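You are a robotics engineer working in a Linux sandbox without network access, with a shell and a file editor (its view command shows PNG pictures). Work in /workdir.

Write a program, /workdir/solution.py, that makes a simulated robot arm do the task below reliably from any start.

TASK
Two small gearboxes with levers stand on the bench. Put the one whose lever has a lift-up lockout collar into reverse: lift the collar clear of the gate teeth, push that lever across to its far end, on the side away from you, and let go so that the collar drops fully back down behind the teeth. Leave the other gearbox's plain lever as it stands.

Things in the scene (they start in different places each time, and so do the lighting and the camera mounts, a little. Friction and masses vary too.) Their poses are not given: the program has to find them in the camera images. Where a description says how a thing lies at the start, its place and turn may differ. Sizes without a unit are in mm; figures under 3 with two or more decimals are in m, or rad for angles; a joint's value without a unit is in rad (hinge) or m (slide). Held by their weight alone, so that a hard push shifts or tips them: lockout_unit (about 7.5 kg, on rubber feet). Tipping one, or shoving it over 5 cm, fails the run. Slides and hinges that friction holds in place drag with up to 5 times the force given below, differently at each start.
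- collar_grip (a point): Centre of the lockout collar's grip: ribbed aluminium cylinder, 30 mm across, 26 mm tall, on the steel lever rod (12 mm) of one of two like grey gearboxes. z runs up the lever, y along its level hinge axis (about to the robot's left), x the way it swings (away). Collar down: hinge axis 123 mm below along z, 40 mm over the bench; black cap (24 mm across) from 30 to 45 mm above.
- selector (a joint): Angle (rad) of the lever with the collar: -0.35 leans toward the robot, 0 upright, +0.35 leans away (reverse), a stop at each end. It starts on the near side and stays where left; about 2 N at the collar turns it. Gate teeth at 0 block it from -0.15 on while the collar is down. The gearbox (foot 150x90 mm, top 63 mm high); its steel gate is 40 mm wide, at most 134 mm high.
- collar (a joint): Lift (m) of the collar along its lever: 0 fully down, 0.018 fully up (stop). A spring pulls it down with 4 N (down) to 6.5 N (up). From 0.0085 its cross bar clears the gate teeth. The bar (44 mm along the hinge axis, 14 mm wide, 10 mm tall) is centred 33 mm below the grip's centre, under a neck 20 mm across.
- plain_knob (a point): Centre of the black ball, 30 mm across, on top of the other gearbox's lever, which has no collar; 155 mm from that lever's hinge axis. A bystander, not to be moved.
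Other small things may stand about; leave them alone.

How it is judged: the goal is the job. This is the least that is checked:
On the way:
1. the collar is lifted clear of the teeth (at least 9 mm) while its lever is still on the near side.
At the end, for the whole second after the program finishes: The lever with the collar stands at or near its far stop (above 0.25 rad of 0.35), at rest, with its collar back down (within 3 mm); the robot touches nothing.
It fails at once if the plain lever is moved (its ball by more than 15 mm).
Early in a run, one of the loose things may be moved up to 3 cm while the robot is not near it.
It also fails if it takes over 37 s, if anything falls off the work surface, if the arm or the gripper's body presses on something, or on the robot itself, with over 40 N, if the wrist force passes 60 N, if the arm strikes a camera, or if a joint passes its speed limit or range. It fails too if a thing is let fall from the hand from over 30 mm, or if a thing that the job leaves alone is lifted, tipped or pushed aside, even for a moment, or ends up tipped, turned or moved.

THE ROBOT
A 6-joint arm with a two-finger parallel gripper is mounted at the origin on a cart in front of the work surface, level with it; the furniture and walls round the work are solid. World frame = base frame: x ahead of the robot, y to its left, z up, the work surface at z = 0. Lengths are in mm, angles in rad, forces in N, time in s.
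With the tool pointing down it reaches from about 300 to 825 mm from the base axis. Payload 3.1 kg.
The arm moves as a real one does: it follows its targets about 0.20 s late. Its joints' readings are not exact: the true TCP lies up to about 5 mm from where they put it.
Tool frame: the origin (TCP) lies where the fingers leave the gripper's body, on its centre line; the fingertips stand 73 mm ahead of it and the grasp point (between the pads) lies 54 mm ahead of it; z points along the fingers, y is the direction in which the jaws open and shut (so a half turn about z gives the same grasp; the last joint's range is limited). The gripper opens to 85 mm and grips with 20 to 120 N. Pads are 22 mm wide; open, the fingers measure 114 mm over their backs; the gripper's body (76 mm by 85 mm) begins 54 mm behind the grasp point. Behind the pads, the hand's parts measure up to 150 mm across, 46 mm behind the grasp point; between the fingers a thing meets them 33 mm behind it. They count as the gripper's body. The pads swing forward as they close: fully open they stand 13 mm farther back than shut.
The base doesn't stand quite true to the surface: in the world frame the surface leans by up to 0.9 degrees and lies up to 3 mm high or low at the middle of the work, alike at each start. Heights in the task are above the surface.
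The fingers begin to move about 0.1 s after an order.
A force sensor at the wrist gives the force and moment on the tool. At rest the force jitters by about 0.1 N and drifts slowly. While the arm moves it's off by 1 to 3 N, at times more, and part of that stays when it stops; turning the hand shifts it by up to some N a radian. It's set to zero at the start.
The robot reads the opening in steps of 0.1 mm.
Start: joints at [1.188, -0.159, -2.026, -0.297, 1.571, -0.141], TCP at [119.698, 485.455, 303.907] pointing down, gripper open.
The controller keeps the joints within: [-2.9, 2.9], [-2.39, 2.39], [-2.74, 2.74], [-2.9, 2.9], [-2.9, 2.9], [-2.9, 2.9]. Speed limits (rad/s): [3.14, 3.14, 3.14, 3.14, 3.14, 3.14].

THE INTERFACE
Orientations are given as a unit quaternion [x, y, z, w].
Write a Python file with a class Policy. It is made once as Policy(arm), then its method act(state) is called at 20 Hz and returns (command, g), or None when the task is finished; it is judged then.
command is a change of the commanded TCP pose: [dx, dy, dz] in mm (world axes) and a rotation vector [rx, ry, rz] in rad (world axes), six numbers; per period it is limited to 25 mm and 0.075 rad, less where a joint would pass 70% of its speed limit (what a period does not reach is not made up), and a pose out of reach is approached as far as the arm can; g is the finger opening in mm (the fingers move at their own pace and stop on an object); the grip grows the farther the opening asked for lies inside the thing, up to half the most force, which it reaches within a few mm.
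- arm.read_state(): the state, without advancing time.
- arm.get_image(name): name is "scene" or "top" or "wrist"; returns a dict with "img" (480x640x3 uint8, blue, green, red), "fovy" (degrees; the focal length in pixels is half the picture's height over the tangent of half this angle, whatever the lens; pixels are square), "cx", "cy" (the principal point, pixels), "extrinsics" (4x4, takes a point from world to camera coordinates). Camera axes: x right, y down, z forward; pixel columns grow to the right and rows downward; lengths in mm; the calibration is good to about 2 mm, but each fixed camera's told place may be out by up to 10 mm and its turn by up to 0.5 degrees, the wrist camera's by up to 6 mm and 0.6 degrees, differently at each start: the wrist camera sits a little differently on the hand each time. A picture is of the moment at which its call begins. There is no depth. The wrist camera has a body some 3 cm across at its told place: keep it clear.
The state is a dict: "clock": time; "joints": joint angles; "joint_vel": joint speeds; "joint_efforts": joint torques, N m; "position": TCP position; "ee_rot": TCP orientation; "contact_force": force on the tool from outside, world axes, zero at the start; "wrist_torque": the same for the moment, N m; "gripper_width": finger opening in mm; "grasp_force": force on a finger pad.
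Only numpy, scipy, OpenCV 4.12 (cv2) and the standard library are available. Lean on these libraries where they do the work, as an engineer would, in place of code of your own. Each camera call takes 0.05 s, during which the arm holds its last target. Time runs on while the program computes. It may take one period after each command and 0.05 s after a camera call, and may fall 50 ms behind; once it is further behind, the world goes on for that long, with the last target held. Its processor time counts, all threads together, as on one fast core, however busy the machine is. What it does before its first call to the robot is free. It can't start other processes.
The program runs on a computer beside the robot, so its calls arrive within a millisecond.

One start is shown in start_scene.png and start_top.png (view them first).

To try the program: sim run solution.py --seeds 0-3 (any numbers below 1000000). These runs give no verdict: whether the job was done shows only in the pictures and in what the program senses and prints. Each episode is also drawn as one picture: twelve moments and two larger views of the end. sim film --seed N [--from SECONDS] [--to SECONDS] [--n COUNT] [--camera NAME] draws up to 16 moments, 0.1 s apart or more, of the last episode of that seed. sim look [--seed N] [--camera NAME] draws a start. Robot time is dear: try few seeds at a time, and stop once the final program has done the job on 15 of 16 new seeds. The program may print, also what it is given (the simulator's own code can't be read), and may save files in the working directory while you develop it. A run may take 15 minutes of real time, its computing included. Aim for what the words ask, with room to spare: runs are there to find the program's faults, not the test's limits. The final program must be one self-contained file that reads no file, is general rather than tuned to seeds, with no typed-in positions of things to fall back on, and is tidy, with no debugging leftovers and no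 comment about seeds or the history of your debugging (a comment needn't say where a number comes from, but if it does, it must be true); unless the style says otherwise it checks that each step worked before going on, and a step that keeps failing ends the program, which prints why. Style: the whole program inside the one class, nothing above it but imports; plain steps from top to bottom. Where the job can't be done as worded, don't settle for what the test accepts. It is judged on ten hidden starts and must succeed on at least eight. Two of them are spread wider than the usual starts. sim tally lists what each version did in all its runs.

View /workdir/start_scene.png

View /workdir/start_top.png

```bash
cd /workdir; ls -la; sim --help; nproc; python3 -V
```

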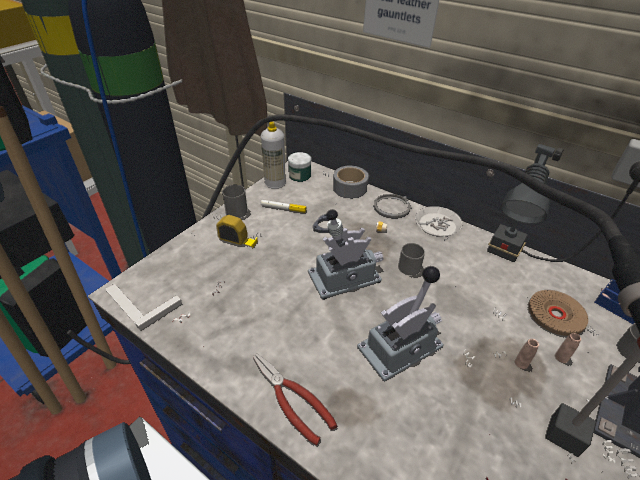

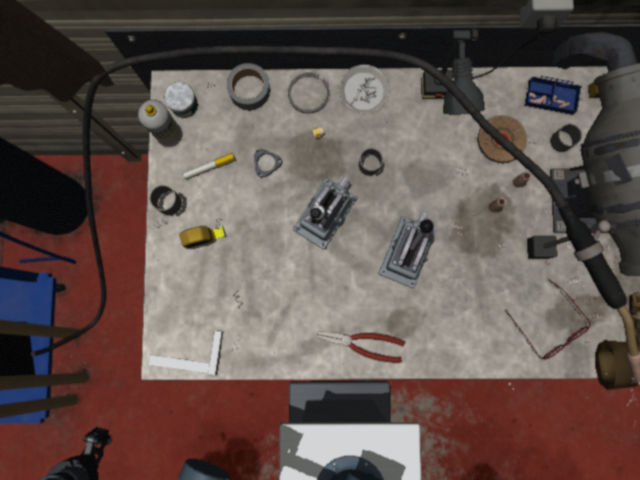

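```text
total 916
drwxr-xr-x  3 agent agent   4096 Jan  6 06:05 .
drwxr-xr-x 23 root  root    4096 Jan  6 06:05 ..
drwxr-xr-x  2 agent agent   4096 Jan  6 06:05 pics
-rw-r--r--  1 agent agent 530483 Jan  1  1970 start_scene.png
-rw-r--r--  1 agent agent 389413 Jan  1  1970 start_top.png
usage: sim [-h] {run,look,film,tally} ...

positional arguments:
  {run,look,film,tally}

options:
  -h, --help            show this help message and exit
4
Python 3.13.15
```

```bash
cd /workdir; sim run --help; sim look --help; sim film --help; sim tally; ls pics; for s in 1 2 3; do sim look --seed $s; done
```

```text
usage: sim run [-h] [--seeds SEEDS] [--film] program

positional arguments:
  program

options:
  -h, --help     show this help message and exit
  --seeds SEEDS
  --film
usage: sim look [-h] [--seed SEED] [--camera CAMERA]

options:
  -h, --help       show this help message and exit
  --seed SEED
  --camera CAMERA
usage: sim film [-h] [--seed SEED] [--from START] [--to STOP] [--n N]
                [--camera CAMERA]

options:
  -h, --help       show this help message and exit
  --seed SEED
  --from START
  --to STOP
  --n N
  --camera CAMERA
no runs yet
picture: /workdir/pics/look_1.png
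picture: /workdir/pics/look_2.png
picture: /workdir/pics/look_3.png
```

View /workdir/pics/look_1.png

View /workdir/pics/look_2.png

View /workdir/pics/look_3.png

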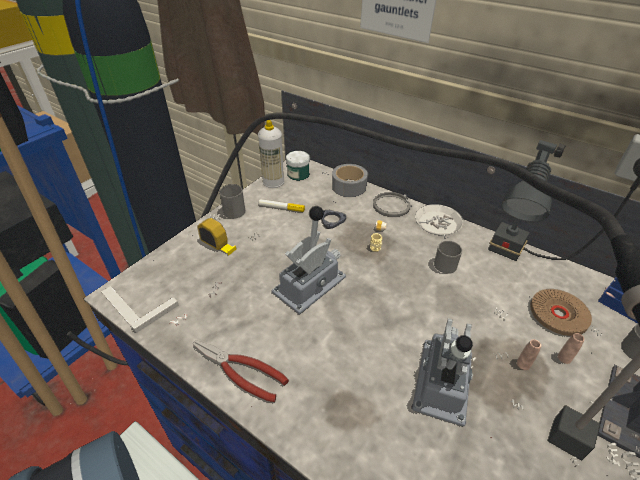

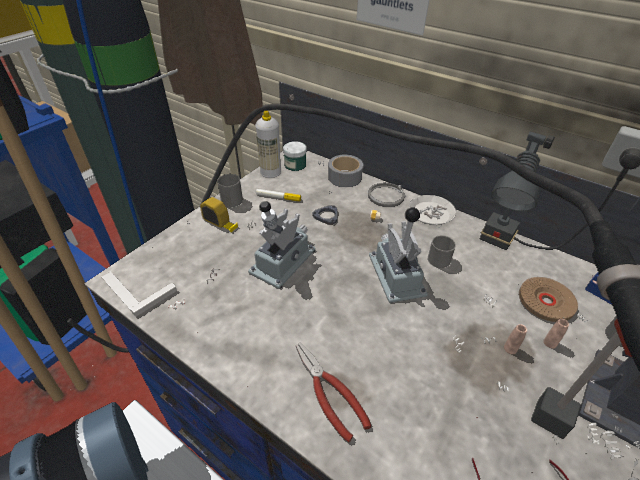

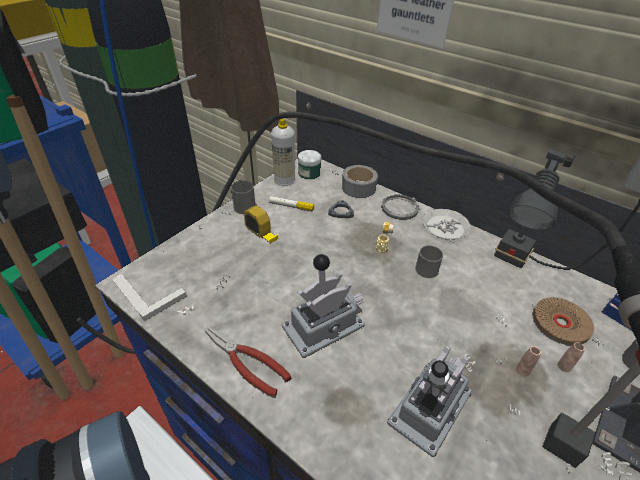

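```bash
cd /workdir; mkdir -p dev data; cat > dev/snap.py <<'E'
import numpy as np, pickle, time, os
class Policy:
    def __init__(s, arm): s.arm=arm
    def act(s, st):
        d={n:s.arm.get_image(n) for n in ("scene","top","wrist")}
        d['state']=st
        np.set_printoptions(precision=3,suppress=True)
        print(st)
        for n in ("scene","top","wrist"):
            E=np.array(d[n]['extrinsics']); print(n,d[n]['fovy'],d[n]['cx'],d[n]['cy']);print(np.linalg.inv(E))
        k=len([f for f in os.listdir('/workdir/data') if f.startswith('snap')])
        pickle.dump(d,open(f'/workdir/data/snap{k}.pkl','wb'))
        return None
E
sim run dev/snap.py --seeds 0-1; ls data pics
```

```text
seed 0: ran (1.45 s)
  peaks (forces smoothed over 0.04 s; joint_speed as a share of its limit): {'wrist_N': 0.06, 'joint_speed': 0.0}
  printed:
    {'clock': 0.0, 'joints': array([ 1.187, -0.158, -2.033, -0.289,  1.573, -0.141]), 'joint_vel': array([ 0.002, -0.001, -0.002, -0.   , -0.   ,  0.   ]), 'joint_efforts': array([  0.088, -23.182,  18.267,  -4.455,   0.001,   0.015]), 'position': array([118.82 , 482.694, 298.689]), 'ee_rot': array([ 0.788,  0.616, -0.007,  0.003]), 'contact_force': array([0., 0., 0.]), 'wrist_torque': array([-0.   , -0.001,  0.   ]), 'grasp_force': 0.0, 'gripper_width': 85.40999999999998}
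    scene 58.742356789030495 317.68781527805845 235.70024503296176
    [[   0.577   -0.56     0.595   46.72 ]
     [  -0.816   -0.382    0.433 -306.92 ]
     [  -0.016   -0.736   -0.677  724.01 ]
     [   0.       0.       0.       1.   ]]
    top 42.296045074695144 313.27826134060086 234.90705647484327
    [[  -0.      -0.991    0.136  397.343]
     [  -1.      -0.002   -0.015  109.921]
     [   0.015   -0.136   -0.991 1457.532]
     [   0.       0.       0.       1.   ]]
    wrist 50.354251546831286 312.6074051532508 232.720351174556
    [[  0.97   -0.228  -0.079 140.765]
     [ -0.241  -0.922  -0.301 557.464]
     [ -0.004   0.312  -0.95  368.22 ]
     [  0.      0.      0.      1.   ]]
seed 1: ran (1.45 s)
  peaks (forces smoothed over 0.04 s; joint_speed as a share of its limit): {'wrist_N': 0.06, 'joint_speed': 0.0}
  printed:
    {'clock': 0.0, 'joints': array([ 1.187, -0.158, -2.033, -0.289,  1.573, -0.141]), 'joint_vel': array([ 0.001, -0.001, -0.001, -0.   ,  0.001,  0.001]), 'joint_efforts': array([  0.096, -23.231,  18.286,  -4.449,   0.043,   0.035]), 'position': array([118.814, 482.694, 298.68 ]), 'ee_rot': array([ 0.788,  0.616, -0.007,  0.003]), 'contact_force': array([0., 0., 0.]), 'wrist_torque': array([0.009, 0.006, 0.004]), 'grasp_force': 0.0, 'gripper_width': 85.40999999999998}
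    scene 58.742356789030495 317.68781527805845 235.70024503296176
    [[   0.588   -0.537    0.605   64.625]
     [  -0.809   -0.397    0.433 -287.384]
     [   0.008   -0.744   -0.668  722.631]
     [   0.       0.       0.       1.   ]]
    top 42.296045074695144 313.27826134060086 234.90705647484327
    [[  -0.019   -0.994    0.112  392.192]
     [  -1.       0.017   -0.017  100.637]
     [   0.015   -0.112   -0.994 1449.984]
     [   0.       0.       0.       1.   ]]
    wrist 50.354251546831286 312.6074051532508 232.720351174556
    [[  0.97   -0.228  -0.079 140.769]
     [ -0.241  -0.922  -0.301 557.463]
     [ -0.004   0.312  -0.95  368.218]
     [  0.      0.      0.      1.   ]]
2 run
data:
snap0.pkl
snap1.pkl

pics:
look_1.png
look_2.png
look_3.png
```

```bash
cd /workdir; cat > dev/v.py <<'E'
import pickle,cv2,numpy as np
def ray(c,u,v,z):
    f=240/np.tan(np.radians(c['fovy'])/2);T=np.linalg.inv(c['extrinsics']);d=T[:3,:3]@[(u-c['cx'])/f,(v-c['cy'])/f,1];return T[:3,3]+d*(z-T[2,3])/d[2]
rows=[]
for k in (0,1):
    d=pickle.load(open(f'data/snap{k}.pkl','rb'))
    rows.append(np.hstack([cv2.resize(d['top']['img'][130:340,220:500],(640,480),interpolation=cv2.INTER_CUBIC),cv2.resize(d['scene']['img'][200:425,240:540],(640,480),interpolation=cv2.INTER_CUBIC),d['wrist']['img']]))
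    if k==0:
        for p in [(325,212,0),(407,252,0),(316,213,195),(426,226,190),(150,70,0),(143,379,0),(600,379,0)]: print(ray(d['top'],*p))
cv2.imwrite('pics/a.png',np.vstack(rows))
E
python3 dev/v.py; for s in 4 5 6 7 8 9 10 11 12; do sim look --seed $s --camera top; done
```

View /workdir/pics/a.png

```text
[609.51162382  46.37805306   0.        ]
[ 511.28911417 -144.39524517    0.        ]
[578.52875884  72.12146062 195.        ]
[ 548.5162431  -153.31897427  190.        ]
[963.05569057 461.74247335   0.        ]
[231.3372105  470.09616946   0.        ]
[ 209.39760856 -580.30551983    0.        ]
picture: /workdir/pics/look_4.png
picture: /workdir/pics/look_5.png
picture: /workdir/pics/look_6.png
picture: /workdir/pics/look_7.png
picture: /workdir/pics/look_8.png
picture: /workdir/pics/look_9.png
picture: /workdir/pics/look_10.png
picture: /workdir/pics/look_11.png
picture: /workdir/pics/look_12.png
```

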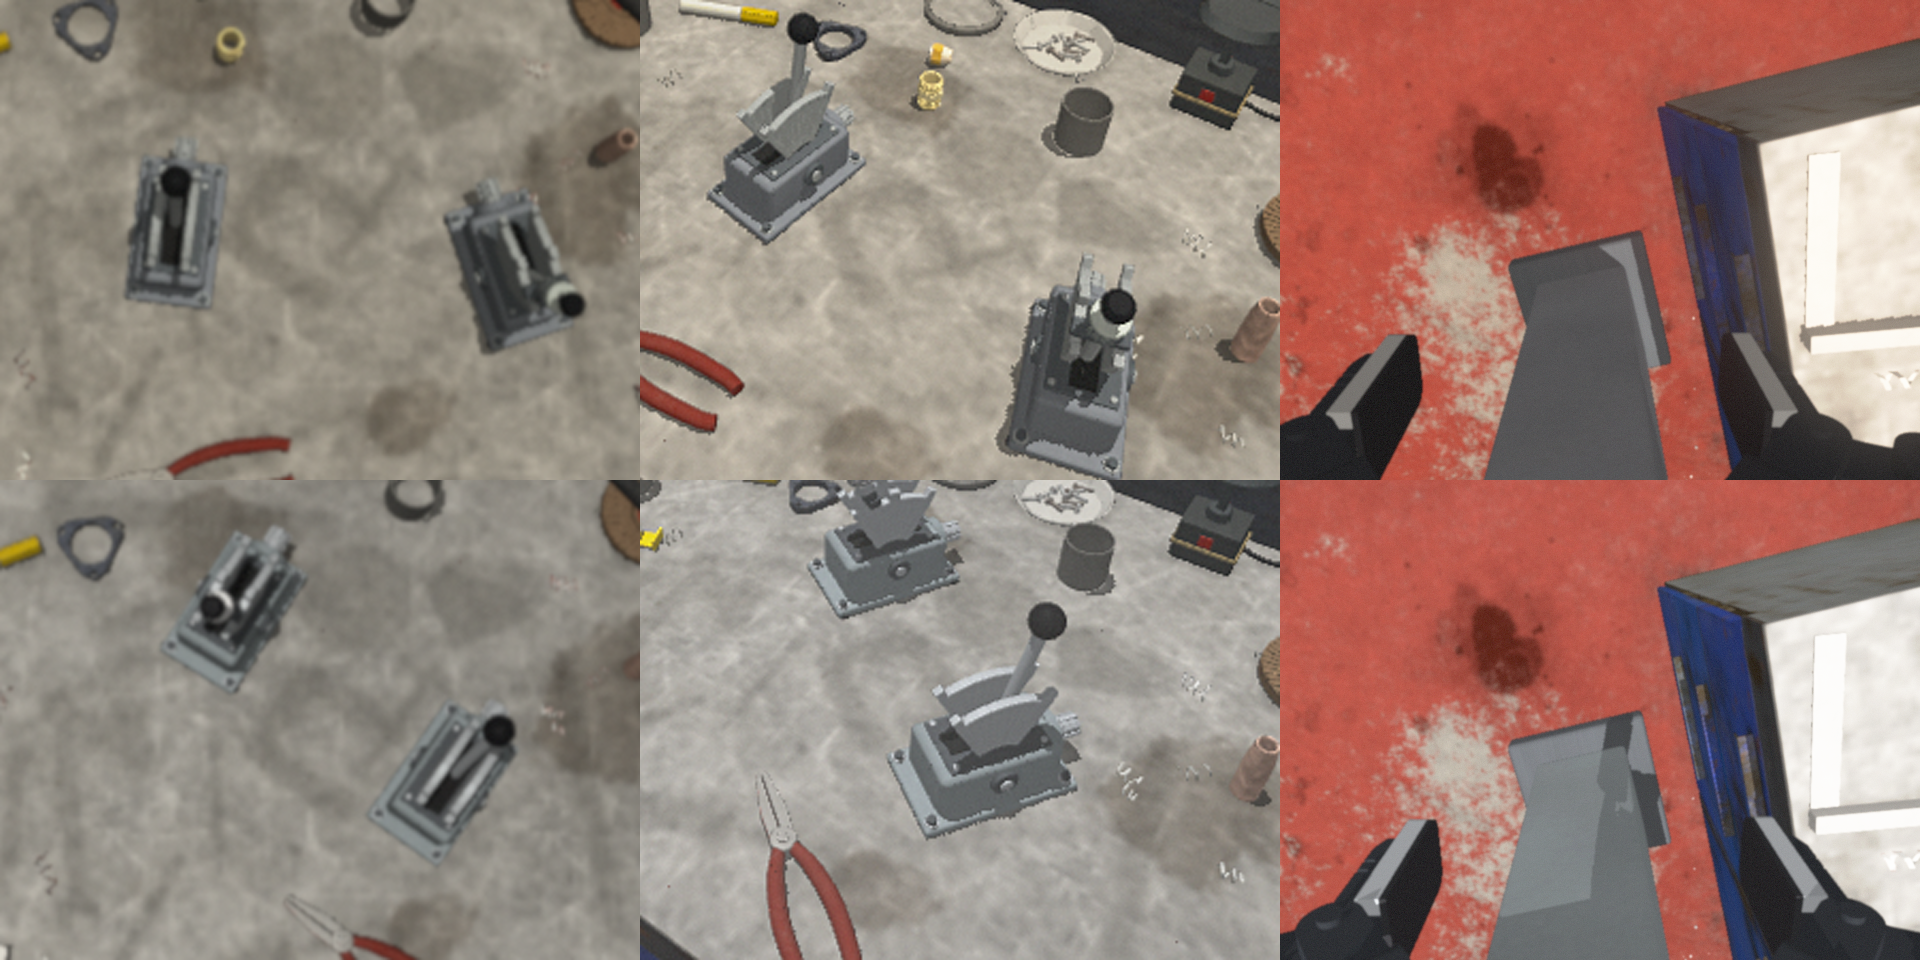

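```bash
cd /workdir; ls pics; python3 -c "
import cv2,numpy as np
I=[cv2.imread(f'pics/look_{s}.png') for s in range(4,13)];print(I[0].shape)
I=[cv2.resize(i[60:400,140:600],None,fx=1.4,fy=1.4,interpolation=cv2.INTER_CUBIC) for i in I]
cv2.imwrite('pics/a.png',np.vstack([np.hstack(I[k:k+3]) for k in (0,3,6)]))"
```

View /workdir/pics/a.png

```text
a.png
look_1.png
look_10.png
look_11.png
look_12.png
look_2.png
look_3.png
look_4.png
look_5.png
look_6.png
look_7.png
look_8.png
look_9.png
(480, 640, 3)
```

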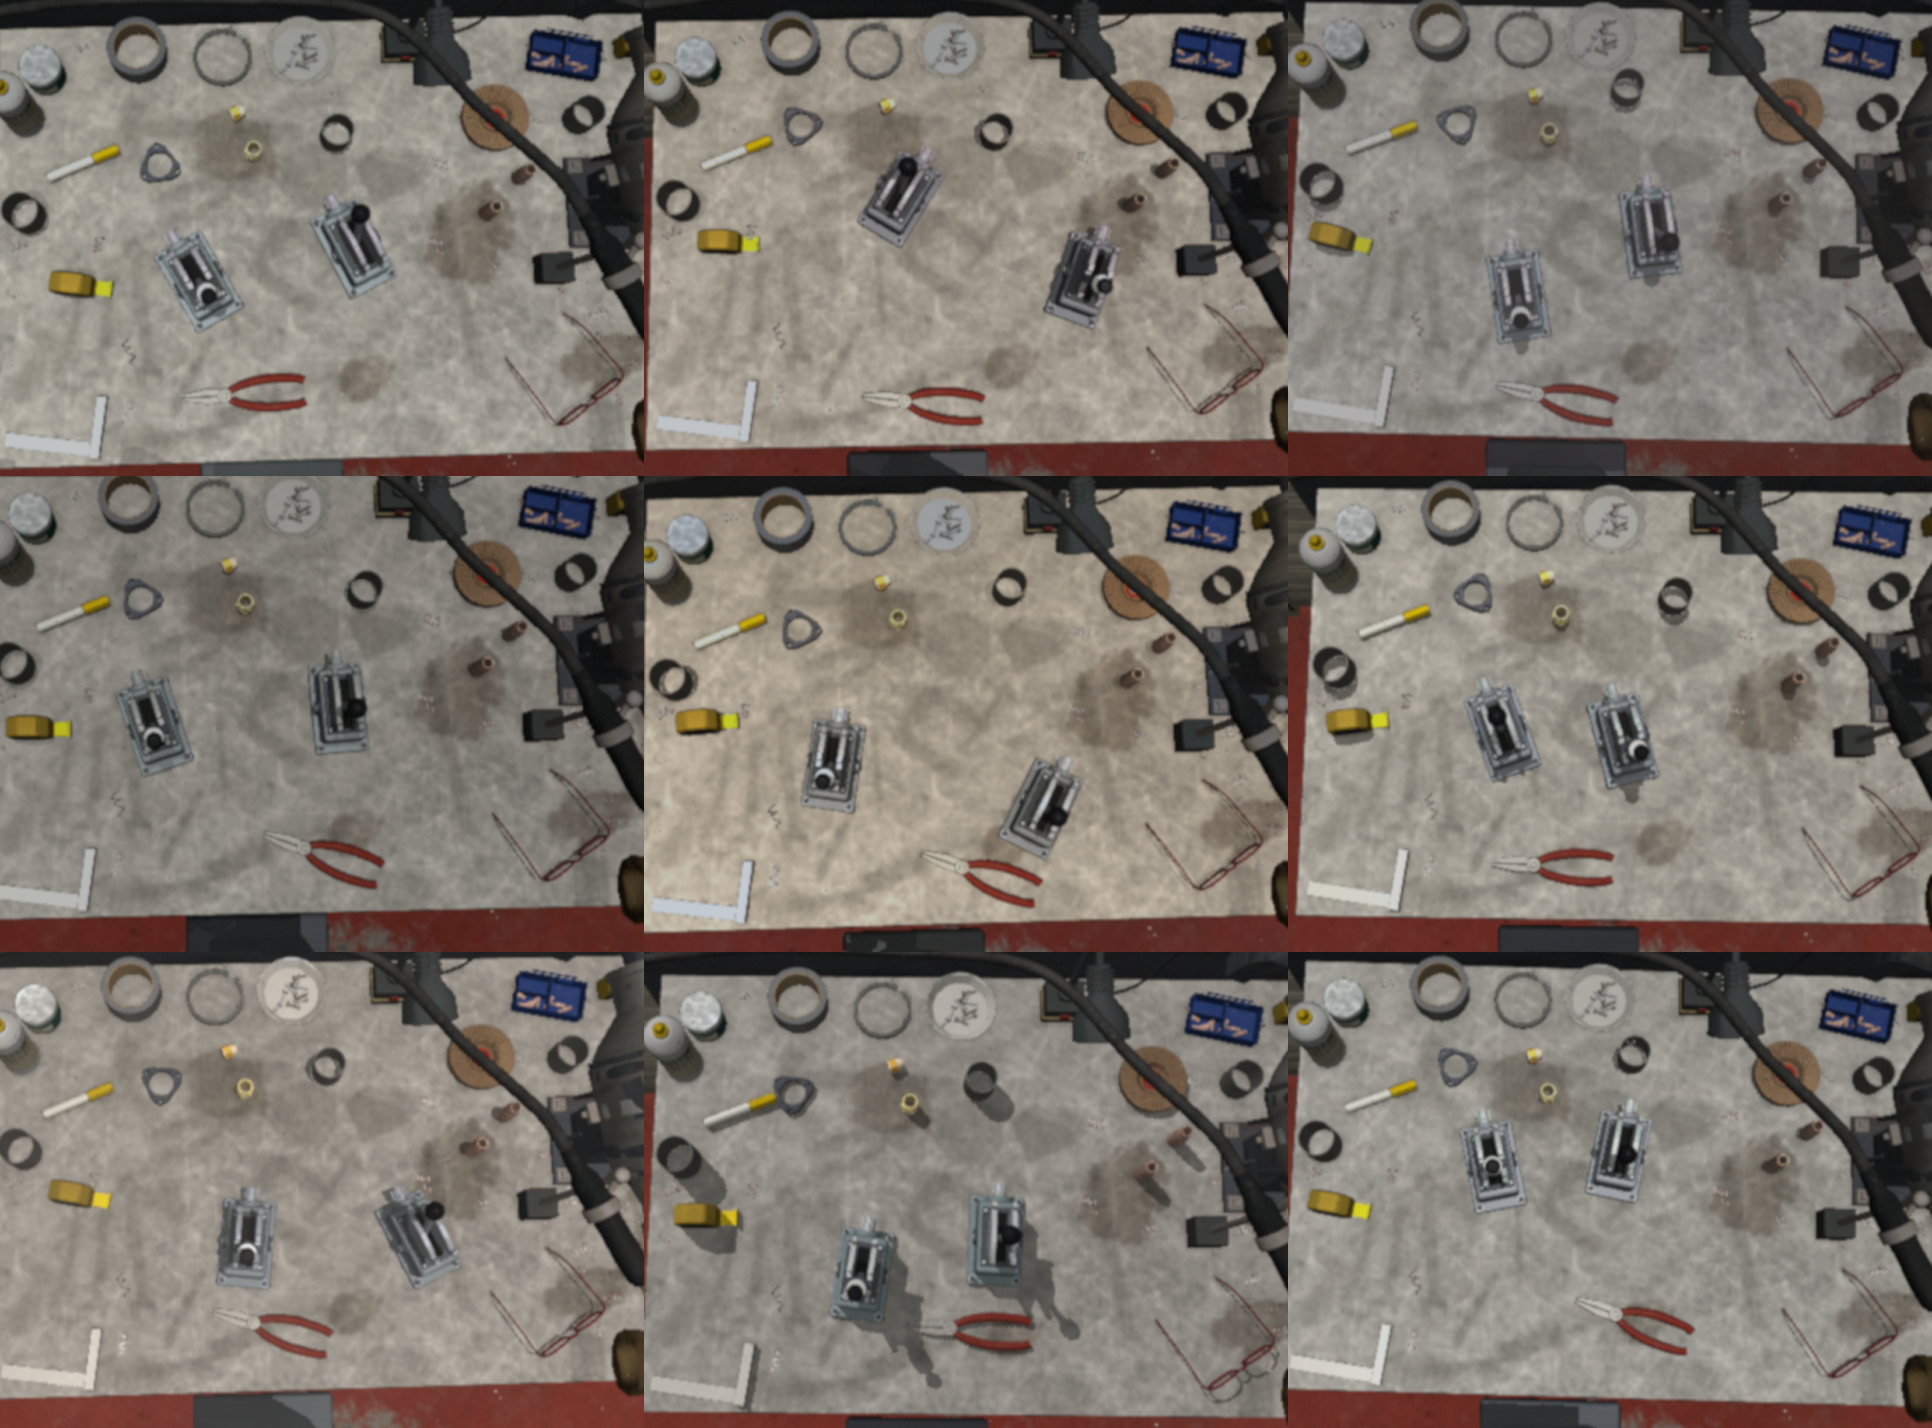

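```bash
cd /workdir; cat > dev/survey.py <<'E'
import numpy as np, pickle, cv2
from scipy.spatial.transform import Rotation as Rot
from scipy import ndimage
class Policy:
    def __init__(s, arm):
        s.arm=arm; s.gen=s.run(); s.log={'w':[],'tr':[]}
    def act(s, st):
        s.st=st
        s.log['tr'].append(st)
        return next(s.gen,None)
    def shot(s,n):
        c=s.arm.get_image(n); c['f']=240/np.tan(np.radians(c['fovy'])/2); c['T']=np.linalg.inv(c['extrinsics']); c['grey']=c['img'].max(2).astype(np.float32); return c
    def proj(s,c,P):
        E=np.asarray(c['extrinsics']);Q=P@E[:3,:3].T+E[:3,3]; return Q[...,:2]/Q[...,2:]*c['f']+[c['cx'],c['cy']]
    def blobs(s,c):
        # resample on the plane z=190
        xs,ys=np.meshgrid(np.arange(280,800,2.),np.arange(-420,420,2.),indexing='ij')
        P=np.dstack([xs,ys,np.full_like(xs,192)])
        g=np.log(cv2.GaussianBlur(c['grey'],(0,0),.8)+8)
        def samp(P):
            uv=s.proj(c,P).astype(np.float32); return cv2.remap(g,uv,None,cv2.INTER_LINEAR,borderMode=cv2.BORDER_REPLICATE)
        uv=s.proj(c,P).astype(np.float32); k=(c['f']/np.linalg.norm(P-c['T'][:3,3],axis=2)).astype(np.float32)[...,None]
        def ring(r,n): return np.array([cv2.remap(g,uv+k*np.float32([r*np.cos(a),r*np.sin(a)]),None,cv2.INTER_LINEAR,borderMode=cv2.BORDER_REPLICATE) for a in np.arange(n)*2*np.pi/n])
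        inner=np.vstack([ring(8,8),ring(3,3)]).mean(0)
        out=np.sort(np.maximum(ring(16,12),ring(20,12)),0)[1:6].mean(0)
        sc=out-inner
        m=(sc==ndimage.maximum_filter(sc,11))&(sc>.15)
        return sorted(zip(sc[m],map(tuple,P[m])),reverse=True)[:12]
    def knobs(s,a,b):
        res=[]
        B=s.blobs(b)
        for sa,pa in s.blobs(a):
            for sb,pb in B:
                oa,ob=a['T'][:3,3],b['T'][:3,3]; da,db=pa-oa,pb-ob
                t=np.linalg.lstsq(np.c_[da,-db],ob-oa,rcond=None)[0]
                qa,qb=oa+t[0]*da,ob+t[1]*db; q=(qa+qb)/2; gap=np.linalg.norm(qa-qb)
                if gap<30 and abs(q[2]-192)<40: res.append((sa+sb,sa,sb,gap,q))
        return sorted(res,key=lambda r:-r[0])
    def move(s,p,R,v=300,w=1.2):
        d=p-s.p; r=(R*s.R.inv()).as_rotvec()
        n=int(max(np.linalg.norm(d)/v,np.linalg.norm(r)/w,.3)*1.5*20)+1
        u=np.linspace(0,1,n+1); u=u*u*(3-2*u)
        for k in np.diff(u): yield np.r_[d*k,r*k],85
        s.p,s.R=p,R
        for k in range(10): yield np.zeros(6),85
    def run(s):
        np.set_printoptions(precision=2,suppress=True)
        s.p=np.array(s.st['position']); s.R=Rot.from_quat(s.st['ee_rot'])
        a,b=s.shot('top'),s.shot('scene'); s.log['top']=a; s.log['scene']=b
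        K=s.knobs(a,b)
        for k in K: print(np.array(k[:4]),k[4])
        down=Rot.from_euler('x',np.pi)
        yield from s.move(np.array([400,250,380.]),down)
        for k in sorted(K[:2],key=lambda k:-k[4][1]):
            for off,tilt in (([0,0,170],0),([-70,0,150],-.45)):
                yield from s.move(k[4]+off,Rot.from_euler('y',tilt)*down)
                c=s.shot('wrist'); c['st']=s.st; s.log['w'].append(c); print(s.st['position']-s.p,s.st['joints'],s.st['contact_force'])
        name='%d_%d'%tuple(K[0][4][:2]);print(name)
        pickle.dump(s.log,open(f'/workdir/data/sv_{name}.pkl','wb'))
E
cat > dev/t.py <<'E'
import sys,pickle,time,numpy as np;sys.path.insert(0,'dev')
from survey import Policy
for k in (0,1):
    d=pickle.load(open(f'data/snap{k}.pkl','rb'))
    class A:
        def get_image(s,n): return d[n]
    p=Policy(A());t=time.time()
    for r in p.knobs(p.shot('top'),p.shot('scene')): print(np.round(r[:4],2),r[4].round())
    print(time.time()-t)
E
python3 dev/t.py
```

```text
[ 2.36  1.24  1.12 14.58] [ 473. -246.  195.]
[ 2.3   1.09  1.22 14.26] [593. 105. 190.]
[ 1.05  0.57  0.48 27.33] [659. 408. 179.]
[ 1.    0.52  0.48 28.55] [619. 363. 215.]
[ 0.98  0.52  0.46 11.71] [618. 376. 182.]
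0.11884450912475586
[1.99 1.12 0.87 1.43] [ 563. -166.  186.]
[1.13 0.67 0.46 0.  ] [676.  94. 192.]
[ 0.81  0.45  0.35 21.28] [638. 369. 181.]
[ 0.8   0.43  0.38 23.85] [ 715. -408.  162.]
[0.8  0.44 0.35 3.45] [625. 372. 185.]
0.11329889297485352
```

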